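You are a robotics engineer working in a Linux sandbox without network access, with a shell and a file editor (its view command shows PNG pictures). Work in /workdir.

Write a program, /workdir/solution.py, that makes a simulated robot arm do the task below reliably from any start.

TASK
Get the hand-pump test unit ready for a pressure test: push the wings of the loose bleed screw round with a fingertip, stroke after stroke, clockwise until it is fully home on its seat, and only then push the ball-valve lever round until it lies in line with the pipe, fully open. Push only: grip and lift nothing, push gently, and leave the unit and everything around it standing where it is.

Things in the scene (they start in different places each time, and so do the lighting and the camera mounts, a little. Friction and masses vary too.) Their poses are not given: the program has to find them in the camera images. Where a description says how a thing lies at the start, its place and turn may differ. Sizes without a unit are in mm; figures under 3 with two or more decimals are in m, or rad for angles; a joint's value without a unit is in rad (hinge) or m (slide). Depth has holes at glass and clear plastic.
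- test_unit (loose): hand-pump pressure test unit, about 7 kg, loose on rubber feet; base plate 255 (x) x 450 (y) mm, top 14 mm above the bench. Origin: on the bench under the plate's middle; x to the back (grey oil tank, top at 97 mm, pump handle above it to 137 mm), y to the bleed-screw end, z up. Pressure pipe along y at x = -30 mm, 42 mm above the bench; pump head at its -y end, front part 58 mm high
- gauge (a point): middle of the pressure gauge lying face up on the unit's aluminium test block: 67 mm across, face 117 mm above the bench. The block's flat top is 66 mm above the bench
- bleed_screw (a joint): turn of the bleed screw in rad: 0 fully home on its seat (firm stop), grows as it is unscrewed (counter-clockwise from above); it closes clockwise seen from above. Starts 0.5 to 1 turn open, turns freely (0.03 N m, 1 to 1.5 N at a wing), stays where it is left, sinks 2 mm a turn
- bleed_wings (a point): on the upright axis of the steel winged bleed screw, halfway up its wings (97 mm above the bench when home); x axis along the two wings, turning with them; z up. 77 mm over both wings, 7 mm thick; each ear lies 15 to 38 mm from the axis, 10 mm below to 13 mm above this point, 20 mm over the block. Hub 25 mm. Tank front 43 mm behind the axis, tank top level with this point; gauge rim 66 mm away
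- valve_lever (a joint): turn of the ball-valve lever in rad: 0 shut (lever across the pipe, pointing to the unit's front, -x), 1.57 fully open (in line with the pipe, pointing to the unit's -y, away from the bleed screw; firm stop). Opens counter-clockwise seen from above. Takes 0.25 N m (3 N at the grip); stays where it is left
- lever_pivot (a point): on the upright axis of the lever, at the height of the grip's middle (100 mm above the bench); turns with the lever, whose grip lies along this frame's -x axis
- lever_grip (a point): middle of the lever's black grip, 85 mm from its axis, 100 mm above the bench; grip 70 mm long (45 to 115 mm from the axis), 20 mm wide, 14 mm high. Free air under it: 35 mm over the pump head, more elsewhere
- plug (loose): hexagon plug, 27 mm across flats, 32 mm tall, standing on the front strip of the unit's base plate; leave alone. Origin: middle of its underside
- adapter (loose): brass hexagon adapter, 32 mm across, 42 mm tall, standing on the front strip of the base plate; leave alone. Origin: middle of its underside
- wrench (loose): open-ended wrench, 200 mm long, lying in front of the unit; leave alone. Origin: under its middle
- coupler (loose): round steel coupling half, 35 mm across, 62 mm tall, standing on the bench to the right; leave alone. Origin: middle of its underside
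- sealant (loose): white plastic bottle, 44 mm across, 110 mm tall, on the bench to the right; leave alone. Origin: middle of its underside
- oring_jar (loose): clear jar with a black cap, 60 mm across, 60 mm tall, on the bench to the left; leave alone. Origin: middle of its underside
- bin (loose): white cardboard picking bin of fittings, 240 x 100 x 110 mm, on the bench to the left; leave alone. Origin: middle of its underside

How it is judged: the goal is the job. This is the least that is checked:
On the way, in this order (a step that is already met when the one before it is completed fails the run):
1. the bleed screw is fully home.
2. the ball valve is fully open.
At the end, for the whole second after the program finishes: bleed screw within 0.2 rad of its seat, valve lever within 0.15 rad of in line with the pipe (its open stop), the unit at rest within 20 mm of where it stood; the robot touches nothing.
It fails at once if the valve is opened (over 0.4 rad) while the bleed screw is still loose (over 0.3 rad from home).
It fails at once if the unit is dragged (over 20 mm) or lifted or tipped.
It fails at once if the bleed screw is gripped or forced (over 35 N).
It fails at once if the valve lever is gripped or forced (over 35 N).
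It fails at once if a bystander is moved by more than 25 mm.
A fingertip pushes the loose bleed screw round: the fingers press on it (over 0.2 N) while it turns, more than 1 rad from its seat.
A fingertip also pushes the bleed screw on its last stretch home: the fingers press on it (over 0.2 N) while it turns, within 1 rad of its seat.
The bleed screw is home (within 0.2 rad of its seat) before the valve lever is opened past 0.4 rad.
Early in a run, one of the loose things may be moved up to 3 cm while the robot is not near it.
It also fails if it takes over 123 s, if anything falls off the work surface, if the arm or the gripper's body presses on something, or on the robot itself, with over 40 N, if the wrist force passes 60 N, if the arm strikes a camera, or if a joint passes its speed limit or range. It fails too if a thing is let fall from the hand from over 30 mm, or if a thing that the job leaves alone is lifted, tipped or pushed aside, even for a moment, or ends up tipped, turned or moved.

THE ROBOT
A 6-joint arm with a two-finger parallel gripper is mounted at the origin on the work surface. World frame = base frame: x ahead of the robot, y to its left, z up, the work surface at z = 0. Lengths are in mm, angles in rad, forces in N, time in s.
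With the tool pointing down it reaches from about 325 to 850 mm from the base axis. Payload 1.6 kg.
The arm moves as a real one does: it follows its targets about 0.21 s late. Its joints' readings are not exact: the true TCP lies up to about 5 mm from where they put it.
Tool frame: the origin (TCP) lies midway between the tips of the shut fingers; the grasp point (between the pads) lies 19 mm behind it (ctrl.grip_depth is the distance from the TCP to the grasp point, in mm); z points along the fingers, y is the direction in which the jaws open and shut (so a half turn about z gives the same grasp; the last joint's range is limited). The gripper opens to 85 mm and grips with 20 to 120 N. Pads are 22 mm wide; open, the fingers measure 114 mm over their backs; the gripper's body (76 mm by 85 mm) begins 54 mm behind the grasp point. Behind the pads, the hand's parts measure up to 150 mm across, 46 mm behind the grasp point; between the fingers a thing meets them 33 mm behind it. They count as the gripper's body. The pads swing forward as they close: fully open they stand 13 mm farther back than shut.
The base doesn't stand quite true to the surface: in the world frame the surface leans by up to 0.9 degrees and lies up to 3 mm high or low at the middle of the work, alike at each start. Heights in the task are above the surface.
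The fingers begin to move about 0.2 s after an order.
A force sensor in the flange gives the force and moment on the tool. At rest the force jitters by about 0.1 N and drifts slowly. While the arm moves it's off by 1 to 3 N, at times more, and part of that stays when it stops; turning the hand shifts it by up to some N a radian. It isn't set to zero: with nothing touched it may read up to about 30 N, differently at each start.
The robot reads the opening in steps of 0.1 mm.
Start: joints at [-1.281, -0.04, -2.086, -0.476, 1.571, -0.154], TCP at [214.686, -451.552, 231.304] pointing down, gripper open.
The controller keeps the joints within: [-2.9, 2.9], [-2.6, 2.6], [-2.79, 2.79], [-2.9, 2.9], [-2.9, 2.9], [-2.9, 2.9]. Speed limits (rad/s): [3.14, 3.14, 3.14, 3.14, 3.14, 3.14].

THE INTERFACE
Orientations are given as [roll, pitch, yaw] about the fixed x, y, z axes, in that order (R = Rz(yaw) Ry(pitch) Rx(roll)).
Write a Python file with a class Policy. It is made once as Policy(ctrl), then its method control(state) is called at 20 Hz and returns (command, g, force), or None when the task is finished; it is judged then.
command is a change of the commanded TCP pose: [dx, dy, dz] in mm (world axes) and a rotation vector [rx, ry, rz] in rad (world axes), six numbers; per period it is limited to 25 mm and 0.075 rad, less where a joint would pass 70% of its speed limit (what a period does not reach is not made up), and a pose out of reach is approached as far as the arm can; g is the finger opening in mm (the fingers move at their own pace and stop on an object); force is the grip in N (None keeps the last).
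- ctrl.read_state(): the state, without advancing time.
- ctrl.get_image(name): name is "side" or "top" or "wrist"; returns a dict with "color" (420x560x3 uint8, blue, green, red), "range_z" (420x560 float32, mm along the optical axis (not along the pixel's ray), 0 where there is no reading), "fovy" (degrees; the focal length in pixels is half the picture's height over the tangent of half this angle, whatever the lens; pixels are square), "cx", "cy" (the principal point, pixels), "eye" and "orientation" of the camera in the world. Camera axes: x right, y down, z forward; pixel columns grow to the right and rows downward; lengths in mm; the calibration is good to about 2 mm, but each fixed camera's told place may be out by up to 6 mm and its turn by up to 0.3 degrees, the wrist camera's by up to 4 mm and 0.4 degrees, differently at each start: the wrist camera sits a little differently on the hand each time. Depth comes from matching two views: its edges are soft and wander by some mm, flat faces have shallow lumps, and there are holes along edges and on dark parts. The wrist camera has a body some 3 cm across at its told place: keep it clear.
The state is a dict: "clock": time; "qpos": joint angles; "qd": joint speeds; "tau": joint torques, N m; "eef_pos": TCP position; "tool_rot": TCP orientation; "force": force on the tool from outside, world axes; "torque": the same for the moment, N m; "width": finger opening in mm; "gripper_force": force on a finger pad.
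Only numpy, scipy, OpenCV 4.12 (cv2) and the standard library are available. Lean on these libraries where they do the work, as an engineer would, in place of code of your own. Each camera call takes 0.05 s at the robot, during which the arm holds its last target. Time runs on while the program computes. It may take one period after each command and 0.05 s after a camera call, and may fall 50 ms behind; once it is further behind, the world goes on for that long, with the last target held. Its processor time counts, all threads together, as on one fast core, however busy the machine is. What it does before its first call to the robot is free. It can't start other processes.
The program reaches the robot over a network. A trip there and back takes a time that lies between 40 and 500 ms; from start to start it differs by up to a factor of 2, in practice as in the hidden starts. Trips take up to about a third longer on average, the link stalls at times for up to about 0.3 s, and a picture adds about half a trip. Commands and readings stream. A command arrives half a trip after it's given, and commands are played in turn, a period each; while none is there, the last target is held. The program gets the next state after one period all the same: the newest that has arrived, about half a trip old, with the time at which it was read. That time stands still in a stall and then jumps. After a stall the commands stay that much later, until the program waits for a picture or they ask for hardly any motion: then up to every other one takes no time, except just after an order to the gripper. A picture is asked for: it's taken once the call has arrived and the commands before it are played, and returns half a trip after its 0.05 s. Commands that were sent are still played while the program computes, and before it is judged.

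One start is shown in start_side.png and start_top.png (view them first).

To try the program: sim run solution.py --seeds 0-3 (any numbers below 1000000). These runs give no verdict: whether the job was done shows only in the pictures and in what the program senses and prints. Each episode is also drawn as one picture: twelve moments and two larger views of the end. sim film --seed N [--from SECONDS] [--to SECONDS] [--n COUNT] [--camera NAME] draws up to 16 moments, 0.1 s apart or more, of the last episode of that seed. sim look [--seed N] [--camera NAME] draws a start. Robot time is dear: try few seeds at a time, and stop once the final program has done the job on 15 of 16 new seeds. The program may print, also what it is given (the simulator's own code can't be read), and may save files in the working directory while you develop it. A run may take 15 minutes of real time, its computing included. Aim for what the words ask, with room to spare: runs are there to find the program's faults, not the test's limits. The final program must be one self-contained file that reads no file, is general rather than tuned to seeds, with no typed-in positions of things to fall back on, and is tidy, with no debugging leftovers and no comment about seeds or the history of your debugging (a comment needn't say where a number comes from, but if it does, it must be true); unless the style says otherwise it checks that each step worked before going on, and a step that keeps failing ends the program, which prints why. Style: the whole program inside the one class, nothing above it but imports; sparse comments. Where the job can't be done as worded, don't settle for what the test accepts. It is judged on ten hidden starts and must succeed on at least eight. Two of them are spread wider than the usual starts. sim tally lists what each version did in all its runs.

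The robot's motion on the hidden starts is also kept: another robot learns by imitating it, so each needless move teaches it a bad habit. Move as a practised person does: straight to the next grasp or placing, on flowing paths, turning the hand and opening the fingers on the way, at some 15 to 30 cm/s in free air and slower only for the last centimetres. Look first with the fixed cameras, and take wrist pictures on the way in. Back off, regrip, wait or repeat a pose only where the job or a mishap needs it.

View /workdir/start_side.png

View /workdir/start_top.png

```bash
cd /workdir; ls -la; sim --help; sim run --help; sim look --help; sim film --help; nproc; python3 -c "import matplotlib"
```

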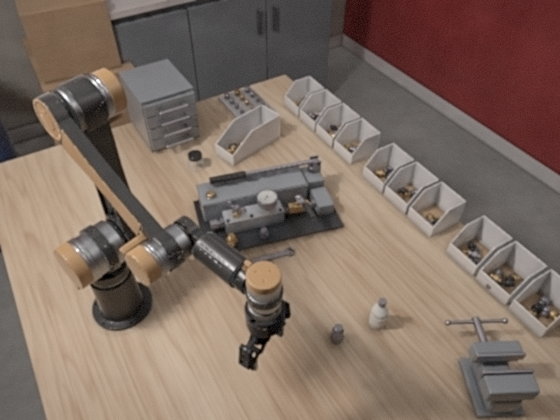

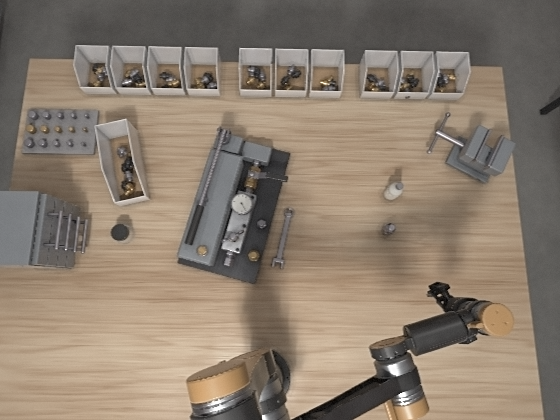

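```text
total 644
drwxr-xr-x  3 agent agent   4096 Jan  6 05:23 .
drwxr-xr-x 23 root  root    4096 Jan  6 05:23 ..
drwxr-xr-x  2 agent agent   4096 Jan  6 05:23 pics
-rw-r--r--  1 agent agent 330641 Jan  1  1970 start_side.png
-rw-r--r--  1 agent agent 314206 Jan  1  1970 start_top.png
usage: sim [-h] {run,look,film,tally} ...

positional arguments:
  {run,look,film,tally}

options:
  -h, --help            show this help message and exit
usage: sim run [-h] [--seeds SEEDS] [--film] program

positional arguments:
  program

options:
  -h, --help     show this help message and exit
  --seeds SEEDS
  --film
usage: sim look [-h] [--seed SEED] [--camera CAMERA]

options:
  -h, --help       show this help message and exit
  --seed SEED
  --camera CAMERA
usage: sim film [-h] [--seed SEED] [--from START] [--to STOP] [--n N]
                [--camera CAMERA]

options:
  -h, --help       show this help message and exit
  --seed SEED
  --from START
  --to STOP
  --n N
  --camera CAMERA
4
Traceback (most recent call last):
  File "<string>", line 1, in <module>
    import matplotlib
ModuleNotFoundError: No module named 'matplotlib'
```

```bash
cd /workdir; mkdir -p dev data; cat > dev/grab.py <<'E'
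import numpy as np, pickle, time, os
class Policy:
    def __init__(s, ctrl):
        s.c=ctrl
        d={}
        st=ctrl.read_state(); print(st, ctrl.grip_depth, [a for a in dir(ctrl) if a[0]!='_'])
        for n in ('top','side','wrist'):
            d[n]=ctrl.get_image(n); print(n,{k:v for k,v in d[n].items() if k not in('color','range_z')}, ctrl.read_state()['clock'])
        d['st']=st
        k=len(os.listdir('/workdir/data'))
        pickle.dump(d,open('/workdir/data/g%d_%d.pkl'%(k,int(d['top']['eye'][0]*100)),'wb'))
    def control(s,st): return None
E
sim run dev/grab.py --seeds 0-5; ls data pics; sim look --seed 1 --camera top; sim look --seed 1 --camera wrist
```

```text
seed 0: ran (3.94 s)
  peaks (forces smoothed over 0.04 s; joint_speed as a share of its limit): {'wrist_N': 0.01, 'joint_speed': 0.0}
  printed:
    {'clock': 0.0, 'qpos': array([-1.28132553, -0.03979053, -2.08630947, -0.47340458,  1.56956152,
           -0.15387202]), 'qd': array([ 3.06195421e-04, -4.45162563e-04, -5.13920673e-04, -6.33975404e-06,
           -4.68557955e-04, -1.48659525e-04]), 'tau': array([ 5.30148700e-02, -1.97616883e+01,  1.96812284e+01, -4.30089579e+00,
            3.73542116e-03,  2.66797257e-03]), 'eef_pos': array([ 214.03814276, -451.25072626,  230.82864087]), 'tool_rot': array([ 3.14072771e+00,  2.47989736e-03, -1.12745315e+00]), 'force': array([  7.60413261,  14.32051104, -23.96806041]), 'torque': array([ 0.44776232, -0.03304287,  0.12317222]), 'gripper_force': 0.0, 'width': 85.36200000000001} 18.700000000000003 ['MotionError', 'get_image', 'grip_depth', 'read_state']
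    top {'fovy': 57.82553206754744, 'cx': 277.8728658142428, 'cy': 207.5807764412205, 'eye': array([ 274.09641551,  -38.62344776, 1208.9716042 ]), 'orientation': array([-2.93223529,  0.00604037, -1.59584422])} 0.5917
    side {'fovy': 46.858169378113345, 'cx': 275.5435846142881, 'cy': 219.4551453897169, 'eye': array([-8.53141999e-02, -8.90368441e+02,  1.14016516e+03]), 'orientation': array([-2.38284446,  0.00241455, -0.54212624])} 1.4917
    wrist {'fovy': 55.63008178798496, 'cx': 277.66663151629376, 'cy': 207.22719030540208, 'eye': array([ 257.86921187, -505.45886508,  372.20340808]), 'orientation': array([ 2.87339482e+00, -1.02546837e-03, -2.69830365e+00])} 2.3833
seed 1: ran (2.88 s)
  peaks (forces smoothed over 0.04 s; joint_speed as a share of its limit): {'wrist_N': 0.01, 'joint_speed': 0.0}
  printed:
    {'clock': 0.0, 'qpos': array([-1.28129199, -0.0397598 , -2.08635623, -0.47343796,  1.56957099,
           -0.15378333]), 'qd': array([-2.26018946e-04, -6.99885522e-05, -4.00408523e-04,  2.81940463e-04,
            1.01242850e-03,  5.22872785e-04]), 'tau': array([ 5.44566792e-02, -1.97704069e+01,  1.96845192e+01, -4.29990840e+00,
            1.10825601e-02,  6.20001084e-03]), 'eef_pos': array([ 214.05222516, -451.23266006,  230.79647583]), 'tool_rot': array([ 3.14074361e+00,  2.52196518e-03, -1.12750829e+00]), 'force': array([  2.05116182, -13.86222954,  -6.18615637]), 'torque': array([0.03730467, 0.0090081 , 0.0046669 ]), 'gripper_force': 0.0, 'width': 85.36200000000001} 18.700000000000003 ['MotionError', 'get_image', 'grip_depth', 'read_state']
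    top {'fovy': 57.82553206754744, 'cx': 277.8728658142428, 'cy': 207.5807764412205, 'eye': array([ 256.72502689,  -28.1339346 , 1230.18345988]), 'orientation': array([-2.92462535,  0.01340719, -1.61038512])} 0.3583
    side {'fovy': 46.858169378113345, 'cx': 275.5435846142881, 'cy': 219.4551453897169, 'eye': array([-4.26586009e-01, -8.76096294e+02,  1.15464216e+03]), 'orientation': array([-2.39244438,  0.02636019, -0.56883084])} 0.875
    wrist {'fovy': 55.63008178798496, 'cx': 277.66663151629376, 'cy': 207.22719030540208, 'eye': array([ 257.87772236, -505.45530224,  372.2083535 ]), 'orientation': array([ 2.87339507e+00, -1.02568411e-03, -2.69829443e+00])} 1.375
seed 2: ran (3.93 s)
  peaks (forces smoothed over 0.04 s; joint_speed as a share of its limit): {'wrist_N': 0.01, 'joint_speed': 0.0}
  printed:
    {'clock': 0.0, 'qpos': array([-1.28124686, -0.03975865, -2.08633467, -0.47340771,  1.56953451,
           -0.15375642]), 'qd': array([-0.00032199, -0.0005505 ,  0.00074622,  0.00059165,  0.00063951,
           -0.00071457]), 'tau': array([ 5.30387551e-02, -1.97762676e+01,  1.96809686e+01, -4.30102834e+00,
            4.33871983e-03, -4.78087151e-03]), 'eef_pos': array([ 214.06523974, -451.22669751,  230.80074425]), 'tool_rot': array([ 3.14070900e+00,  2.53724535e-03, -1.12749006e+00]), 'force': array([ -0.57117545,  -5.10965861, -20.62464649]), 'torque': array([ 0.14521096, -0.30190272,  0.07195061]), 'gripper_force': 0.0, 'width': 85.36200000000001} 18.700000000000003 ['MotionError', 'get_image', 'grip_depth', 'read_state']
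    top {'fovy': 57.82553206754744, 'cx': 277.8728658142428, 'cy': 207.5807764412205, 'eye': array([ 268.18822268,  -11.19947416, 1235.48651935]), 'orientation': array([-2.92782505e+00,  7.96242244e-04, -1.67248659e+00])} 0.6083
    side {'fovy': 46.858169378113345, 'cx': 275.5435846142881, 'cy': 219.4551453897169, 'eye': array([  -4.01442983, -872.25059982, 1176.4373767 ]), 'orientation': array([-2.40303418e+00, -1.68314254e-03, -5.64674822e-01])} 1.4667
    wrist {'fovy': 55.63008178798496, 'cx': 277.66663151629376, 'cy': 207.22719030540208, 'eye': array([ 257.87814805, -505.44708881,  372.21203605]), 'orientation': array([ 2.87339465e+00, -1.02529097e-03, -2.69830303e+00])} 2.3417
seed 3: ran (2.89 s)
  peaks (forces smoothed over 0.04 s; joint_speed as a share of its limit): {'wrist_N': 0.01, 'joint_speed': 0.0}
  printed:
    {'clock': 0.0, 'qpos': array([-1.28127938, -0.03976468, -2.08636816, -0.47341152,  1.56961612,
           -0.15380099]), 'qd': array([-4.48739644e-04,  1.78878223e-04,  3.41028340e-04,  7.44856256e-04,
            2.11300411e-05, -5.33834113e-04]), 'tau': array([ 4.74739582e-02, -1.97861143e+01,  1.96794707e+01, -4.29356908e+00,
            7.47620183e-03, -9.45010433e-04]), 'eef_pos': array([ 214.06456554, -451.21717928,  230.78745391]), 'tool_rot': array([ 3.14079338e+00,  2.54815031e-03, -1.12747799e+00]), 'force': array([6.8232277 , 0.12494388, 0.93483399]), 'torque': array([-0.01222898, -0.08829634,  0.05945371]), 'gripper_force': 0.0, 'width': 85.36200000000001} 18.700000000000003 ['MotionError', 'get_image', 'grip_depth', 'read_state']
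    top {'fovy': 57.82553206754744, 'cx': 277.8728658142428, 'cy': 207.5807764412205, 'eye': array([ 281.22326551,  -28.00101017, 1236.24783605]), 'orientation': array([-2.95895467,  0.01003383, -1.54782337])} 0.3833
    side {'fovy': 46.858169378113345, 'cx': 275.5435846142881, 'cy': 219.4551453897169, 'eye': array([ -20.53373325, -866.51726605, 1141.08469444]), 'orientation': array([-2.38858059, -0.00251403, -0.56134591])} 0.9
    wrist {'fovy': 55.63008178798496, 'cx': 277.66663151629376, 'cy': 207.22719030540208, 'eye': array([ 257.87671101, -505.45371795,  372.20644567]), 'orientation': array([ 2.87339458e+00, -1.02529661e-03, -2.69829451e+00])} 1.375
seed 4: ran (3.39 s)
  peaks (forces smoothed over 0.04 s; joint_speed as a share of its limit): {'wrist_N': 0.01, 'joint_speed': 0.0}
  printed:
    {'clock': 0.0, 'qpos': array([-1.28128409, -0.03975839, -2.08634413, -0.47338463,  1.56957799,
           -0.15380328]), 'qd': array([-1.62776989e-04, -2.34113322e-05,  3.78929673e-05, -2.95649167e-05,
           -1.82050587e-04,  3.44133111e-05]), 'tau': array([ 5.18792343e-02, -1.97814264e+01,  1.96794410e+01, -4.29839169e+00,
           -1.60735617e-03, -3.62989398e-03]), 'eef_pos': array([ 214.05519833, -451.22353842,  230.79111095]), 'tool_rot': array([ 3.14075710e+00,  2.56304817e-03, -1.12748042e+00]), 'force': array([-17.15428676,  -1.5733669 ,  -5.1092362 ]), 'torque': array([-0.07692321,  0.46720257,  0.12746176]), 'gripper_force': 0.0, 'width': 85.36200000000001} 18.700000000000003 ['MotionError', 'get_image', 'grip_depth', 'read_state']
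    top {'fovy': 57.82553206754744, 'cx': 277.8728658142428, 'cy': 207.5807764412205, 'eye': array([ 257.80249831,  -41.25003712, 1233.5140245 ]), 'orientation': array([-2.92280979e+00,  5.73655378e-04, -1.48533171e+00])} 0.425
    side {'fovy': 46.858169378113345, 'cx': 275.5435846142881, 'cy': 219.4551453897169, 'eye': array([  15.29859402, -903.29614662, 1168.97833311]), 'orientation': array([-2.39862859,  0.00807865, -0.50742101])} 1.2083
    wrist {'fovy': 55.63008178798496, 'cx': 277.66663151629376, 'cy': 207.22719030540208, 'eye': array([ 257.87585203, -505.45874116,  372.20870874]), 'orientation': array([ 2.87339498e+00, -1.02505674e-03, -2.69829820e+00])} 1.9167
seed 5: ran (2.97 s)
  peaks (forces smoothed over 0.04 s; joint_speed as a share of its limit): {'wrist_N': 0.01, 'joint_speed': 0.0}
  printed:
    {'clock': 0.0, 'qpos': array([-1.28127686, -0.03979394, -2.08635285, -0.47346266,  1.56958436,
           -0.15384541]), 'qd': array([ 0.00013047,  0.00060659, -0.00011841, -0.00037295,  0.00041037,
           -0.00016076]), 'tau': array([ 5.25368932e-02, -1.97936122e+01,  1.96727815e+01, -4.29532722e+00,
           -3.39185118e-03,  3.10387661e-03]), 'eef_pos': array([ 214.06396196, -451.23549379,  230.82004922]), 'tool_rot': array([ 3.14074744e+00,  2.45848696e-03, -1.12743109e+00]), 'force': array([  3.15443611, -16.79918914,  -3.32907274]), 'torque': array([-1.15582015, -0.12847426, -0.4555874 ]), 'gripper_force': 0.0, 'width': 85.36200000000001} 18.700000000000003 ['MotionError', 'get_image', 'grip_depth', 'read_state']
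    top {'fovy': 57.82553206754744, 'cx': 277.8728658142428, 'cy': 207.5807764412205, 'eye': array([ 266.62132471,  -16.2556878 , 1221.22855725]), 'orientation': array([-2.93555328,  0.00623833, -1.67591874])} 0.5
    side {'fovy': 46.858169378113345, 'cx': 275.5435846142881, 'cy': 219.4551453897169, 'eye': array([ -17.36647219, -879.42886799, 1160.18219965]), 'orientation': array([-2.37985583,  0.02603233, -0.57668398])} 1.0083
    wrist {'fovy': 55.63008178798496, 'cx': 277.66663151629376, 'cy': 207.22719030540208, 'eye': array([ 257.87927949, -505.44604764,  372.20919047]), 'orientation': array([ 2.87339515e+00, -1.02550422e-03, -2.69829578e+00])} 1.5
6 run
data:
g0_28122.pkl
g1_25672.pkl
g2_26818.pkl
g3_27409.pkl
g4_25780.pkl
g5_26662.pkl

pics:
picture: /workdir/pics/look_1.png
picture: /workdir/pics/look_2.png
```

```bash
cd /workdir; cat > dev/u.py <<'E'
import numpy as np, cv2, pickle, glob
from scipy.spatial.transform import Rotation as Ro
def cloud(im):
    z=im['range_z'];h,w=z.shape;f=h/2/np.tan(np.radians(im['fovy'])/2)
    u,v=np.meshgrid(np.arange(w),np.arange(h))
    P=np.stack([(u-im['cx'])/f*z,(v-im['cy'])/f*z,z],-1)
    return P@Ro.from_euler('xyz',im['orientation']).as_matrix().T+im['eye'], z>0
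def hm(im,lo=-10,hi=150):
    P,ok=cloud(im)
    c=cv2.applyColorMap(np.clip((P[...,2]-lo)/(hi-lo)*255,0,255).astype(np.uint8),cv2.COLORMAP_TURBO);c[~ok]=0
    return c
E
cat > dev/v.py <<'E'
from u import *
rows=[]
for f in sorted(glob.glob('data/g*'))[:6]:
    d=pickle.load(open(f,'rb'));im=d['top']
    rows.append(np.hstack([cv2.resize(a[90:320,140:370],None,fx=2,fy=2,interpolation=cv2.INTER_CUBIC) for a in (im['color'],hm(im))]))
cv2.imwrite('pics/a.png',np.hstack([np.vstack(rows[:3]),np.vstack(rows[3:])]))
E
python3 dev/v.py
```

View /workdir/pics/a.png

View /workdir/pics/look_2.png

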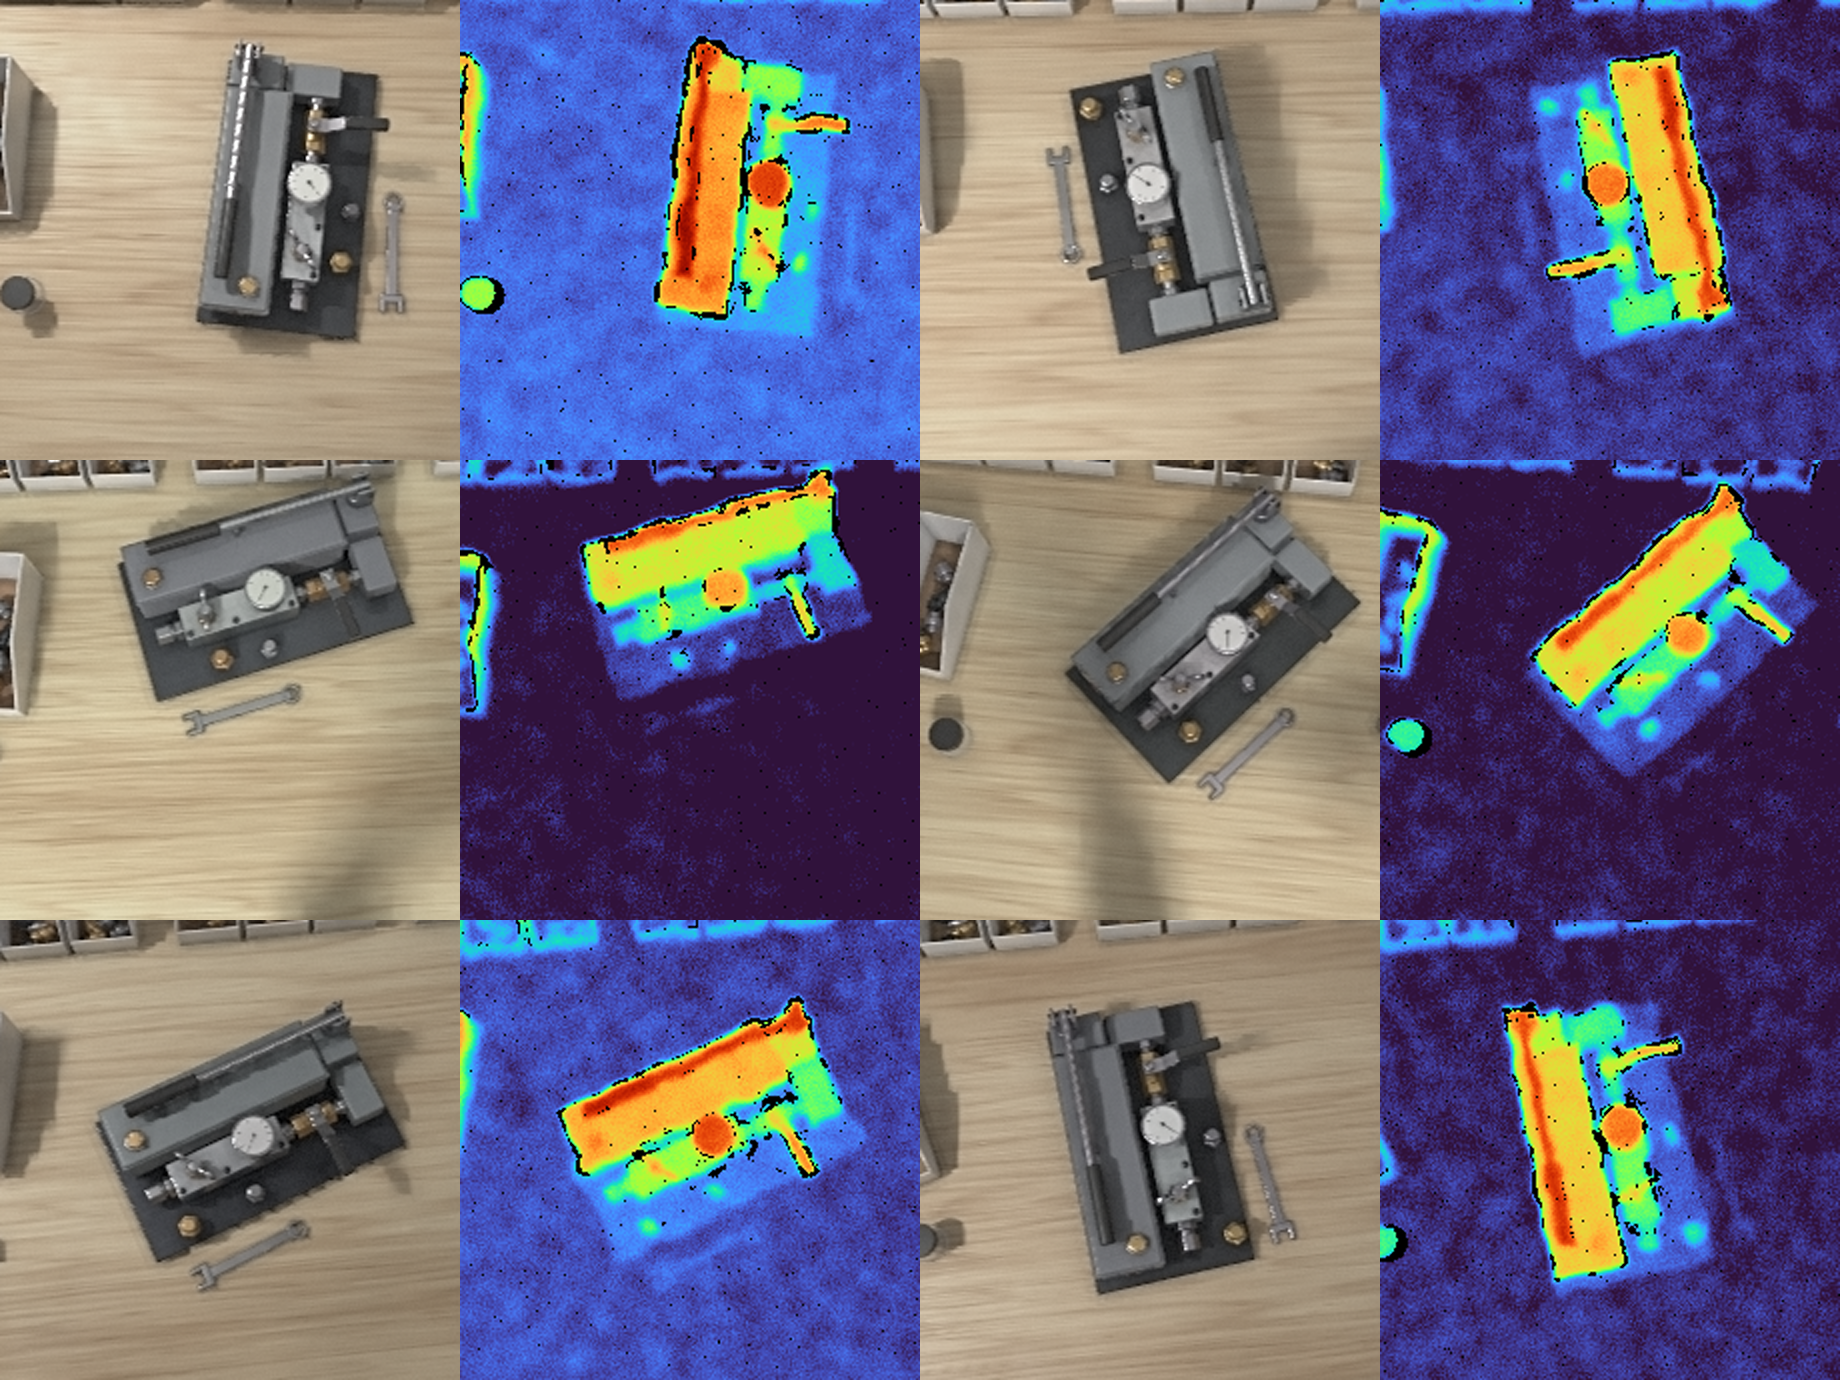

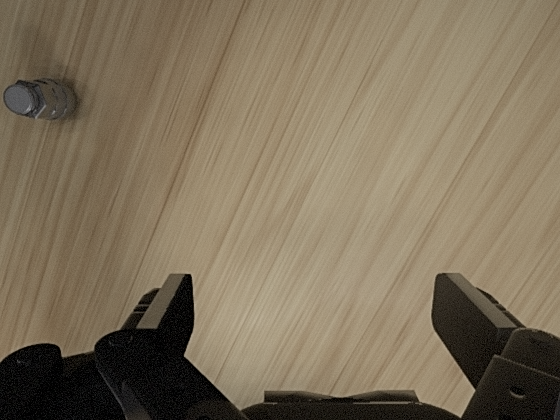

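```bash
cd /workdir; cat > dev/m.py <<'E'
from u import *
from scipy.optimize import minimize
from scipy.ndimage import map_coordinates
Hs=[];Cs=[]
for f in sorted(glob.glob('data/g*'))[:6]:
    d=pickle.load(open(f,'rb'));im=d['top'];P,ok=cloud(im)
    m=ok&(abs(P[...,2])<35)&(P[...,0]>200)&(P[...,0]<750)&(abs(P[...,1])<500)
    Q=P[m];A=np.c_[Q[:,:2],np.ones(len(Q))];k=np.ones(len(Q),bool)
    for t in (15,8,5,4):
        c=np.linalg.lstsq(A[k],Q[k,2],rcond=None)[0];k=abs(A@c-Q[:,2])<t
    h=P[...,2]-P[...,:2]@c[:2]-c[2]
    reg=ok&(P[...,0]>250)&(P[...,0]<800)&(abs(P[...,1])<290)
    g=reg&(h>108)&(h<126)&(im['color'].min(2)>150)
    g=cv2.morphologyEx(g.astype(np.uint8),cv2.MORPH_CLOSE,np.ones((3,3)))
    g=cv2.morphologyEx(g,cv2.MORPH_OPEN,np.ones((7,7)))>0
    G=P[g&ok][:,:2].mean(0)
    t=(reg&(h>85)&(h<150)).astype(np.uint8);t[cv2.dilate(g.astype(np.uint8),np.ones((9,9)))>0]=0
    n,l,s,_=cv2.connectedComponentsWithStats(t);T=P[l==1+s[1:,4].argmax()][:,:2]
    w,v=np.linalg.eigh(np.cov(T.T));x=v[:,0];x*=np.sign(x@(T.mean(0)-G));y=np.array([-x[1],x[0]])
    print(c,G,np.degrees(np.arctan2(x[1],x[0])))
    X,Y=np.meshgrid(np.arange(-150,200,1.),np.arange(-270,270,1.))
    from scipy.interpolate import griddata
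    U=np.stack([(P[...,:2]-G)@x,(P[...,:2]-G)@y],-1);mm=ok&(abs(U).max(2)<300)
    Hs.append(griddata(U[mm],h[mm],(X,Y)));Cs.append(griddata(U[mm],im['color'][mm].astype(float),(X,Y)))
H=np.nanmedian(Hs,0);C=np.nanmedian(Cs,0)
a=np.hstack([np.nan_to_num(C).astype(np.uint8),cv2.applyColorMap(np.clip(np.nan_to_num(H)/150*255,0,255).astype(np.uint8),cv2.COLORMAP_TURBO)])[::-1]
a=cv2.resize(a,None,fx=2,fy=2)
for o in (0,700):
  for x in range(-150,200,50): cv2.line(a,(o+(x+150)*2,0),(o+(x+150)*2,1080),(255,255,255),1);cv2.putText(a,str(x),(o+(x+150)*2,12),0,.4,(0,0,255))
for y in range(-250,270,50): cv2.line(a,(0,(269-y)*2),(1400,(269-y)*2),(255,255,255),1);cv2.putText(a,str(y),(0,(269-y)*2),0,.4,(0,0,255))
cv2.imwrite('pics/a.png',a)
np.set_printoptions(linewidth=200)
print(np.arange(-150,200,10));
for y in range(-250,260,20):print(y,' '.join('%3d'%v for v in np.nan_to_num(H[y+270,::10])))
E
python3 dev/m.py
```

View /workdir/pics/a.png

```text
[-5.55450440e-03 -1.74160572e-05  1.26739325e+01] [568.89009208 -57.73124732] 86.9366307476923
[-4.23429330e-03  9.37110916e-03 -1.11644042e+01] [680.36204627 -12.45994763] 12.109089591065525
[-9.50051022e-04  5.67600908e-03  2.88266728e+00] [545.4183195   -2.59064174] 21.21418870115785
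[-0.00558658  0.00564429 -0.2975377 ] [588.36477579  34.36050406] -77.27648104923395
[-6.13256778e-03  4.54503908e-03 -7.47030159e+00] [608.54463604 -56.38688062] 47.966344177319236
[-0.00623053  0.00422036 -2.3620431 ] [548.55897293  12.55643285] 98.44388492671219
[-150 -140 -130 -120 -110 -100  -90  -80  -70  -60  -50  -40  -30  -20  -10    0   10   20   30   40   50   60   70   80   90  100  110  120  130  140  150  160  170  180  190]
-250   0   1   1   0   0   0   0  -1  -2  -1   0   0  -1   0   1   0  -1   2   0   1   1   0   2   3   6   8  13  28  31  21  12   0   2   1   0
-230  -1   0   0   0   0   4   4   6   6   8   6   9   9  16  20  20  20  20  22  25  25  26  33  40  44  56  69  73  66  56  38  19  12   5   1
-210   0  -2   0  -1  -1   9  10  10  11  13  16  37  47  52  54  53  53  53  53  54  45  66  75  77  90 113 116 118 100  77  42  17   3  -1   0
-190   0  -1  -1  -2   0   6  12  11  13  11  15  44  56  55  56  57  60  57  58  57  53  71  81  81  86 116 123 117  89  63  36  13   4   0  -1
-170   1   0   0   0   0   4   9  12  15  14  14  37  55  53  55  55  55  56  55  57  55  72  83  84  84  85 121 106  85  64  40  20  10   5   1
-150   0   0   0   1   6  14  18  21  19  19  15  15  18  33  46  47  32  20  18  27  83  91  90  91  88  90 120 111  93  78  53  28  18   9   1
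-130   1  -1   0   0  13  30  58  52  50  56  49  44  42  42  56  56  50  26  22  46  96  97  95  96  94  98 121 120 103  87  59  31  14   5   1
-110   1   0   0  -1   0  15  58  76  98 100  98  63  52  78  79  82  62  30  21  59  92  93  95  97  96  97 121 116 102  89  58  29  11   3   2
-90   0  -1   1   0   0   5  14  12  14  16  13  13  16  29  55  60  49  26  19  46  94  94  94  95  98  98 121 117 102  85  59  32  12   3   0
-70   0   0   0   0   0   6  11  11  14  15  14  13  14  17  44  51  42  25  17  39  95  94  94  95  95  99 115 122 104  90  61  33  11   3   0
-50   0   0  -2   0   1   6  13  12  10  10  12  11  17  43  58  65  58  48  36  39  92  95  95  94  93  94 117 121 104  91  70  42  13   4   1
-30   0   0   0   0   1   5  12  13  14  12  12  13  22  80  99 105 104  93  76  70  95  93  93  94  95  95 112 122 103  89  65  41  16   6   1
-10   2   4   2   0   0   4  13  16  17  14  15  16  27 115 115 116 115 114 102  88  92  95  95  94  96  97 118 120 100  84  57  32  13   2  -1
10   4   4   3   0   0   5  13  25  33  18  17  15  43 113 119 118 116 115  97  66  94  94  93  95  96  99 118 122 106  89  61  34  16   7   1
30   4   4   0   1  -1   5  12  19  21  17  15  15  43  65  92 101  85  71  55  43  93  95  94  95  95  95 121 120 109  92  69  44  19   8   0
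50   3   3   0   0  -3   5  11  14  14  16  15  14  39  65  67  66  65  64  51  34  88  96  96  96  95  95 129 130 113  94  75  46  17   5   3
70   3   4  -1  -2  -1   4  11  11  13  15  15  16  34  65  67  68  64  64  52  34  90  96  98  96  96  99 126 132 116  96  70  38  15   3  -1
90   3   3  -1  -1   0   3  12  14  15  16  16  14  20  67  77  85  84  67  54  39  92  96  95  96  96  97 129 132 116  97  73  41  14   4   0
110   3   2   0   1   0   5  12  15  15  18  18  14  31  64  74  79  79  68  57  42  89  94  95  94  93  98 124 128 116  97  78  48  21   9   4
130   3   2   1   0   0   3  12  13  14  16  14  13  25  64  67  67  66  63  52  31  93  97  95  96  95  96 127 132 117  98  72  46  21   6   1
150   2   3   0  -1  -1   1  11  13  16  16  16  14  14  21  52  54  47  35  21  21  94  97 103 102  97  98 122 130 114  96  74  45  21   9   3
170   2   3   0  -2   0   1  11  15  17  17  16  13  15  15  33  52  51  34  19  19  91 100 104 102  99  96  96  98  97  94  78  48  22   8   0
190   1   0  -1  -2   0   2   9  15  15  18  16  13  14  14  17  28  27  21  15  23  87  94  95  93  92  93  90  88  87  81  67  42  15   5   0
210   0  -1   0  -2   0   0   6  11  12  12  11  14  13  13  12  13  12  14  14  13  19  25  31  23  16  14  14  14  15  14  11   7   2   0   1
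230   0   0   0   0  -1  -2   0  -1  -1   0   1   1   2   0   2   2   1   0   0   0   0   1   3   4   2   0   2   2   1   1   0   0   0   0   0
250  -1   0   0  -1   0  -2   0   0   0   0   0  -1   0   1   1   2   0   0   0   2   0   3   2   1   0   0   0  -2   1  -1   0   0  -1   0   0
```

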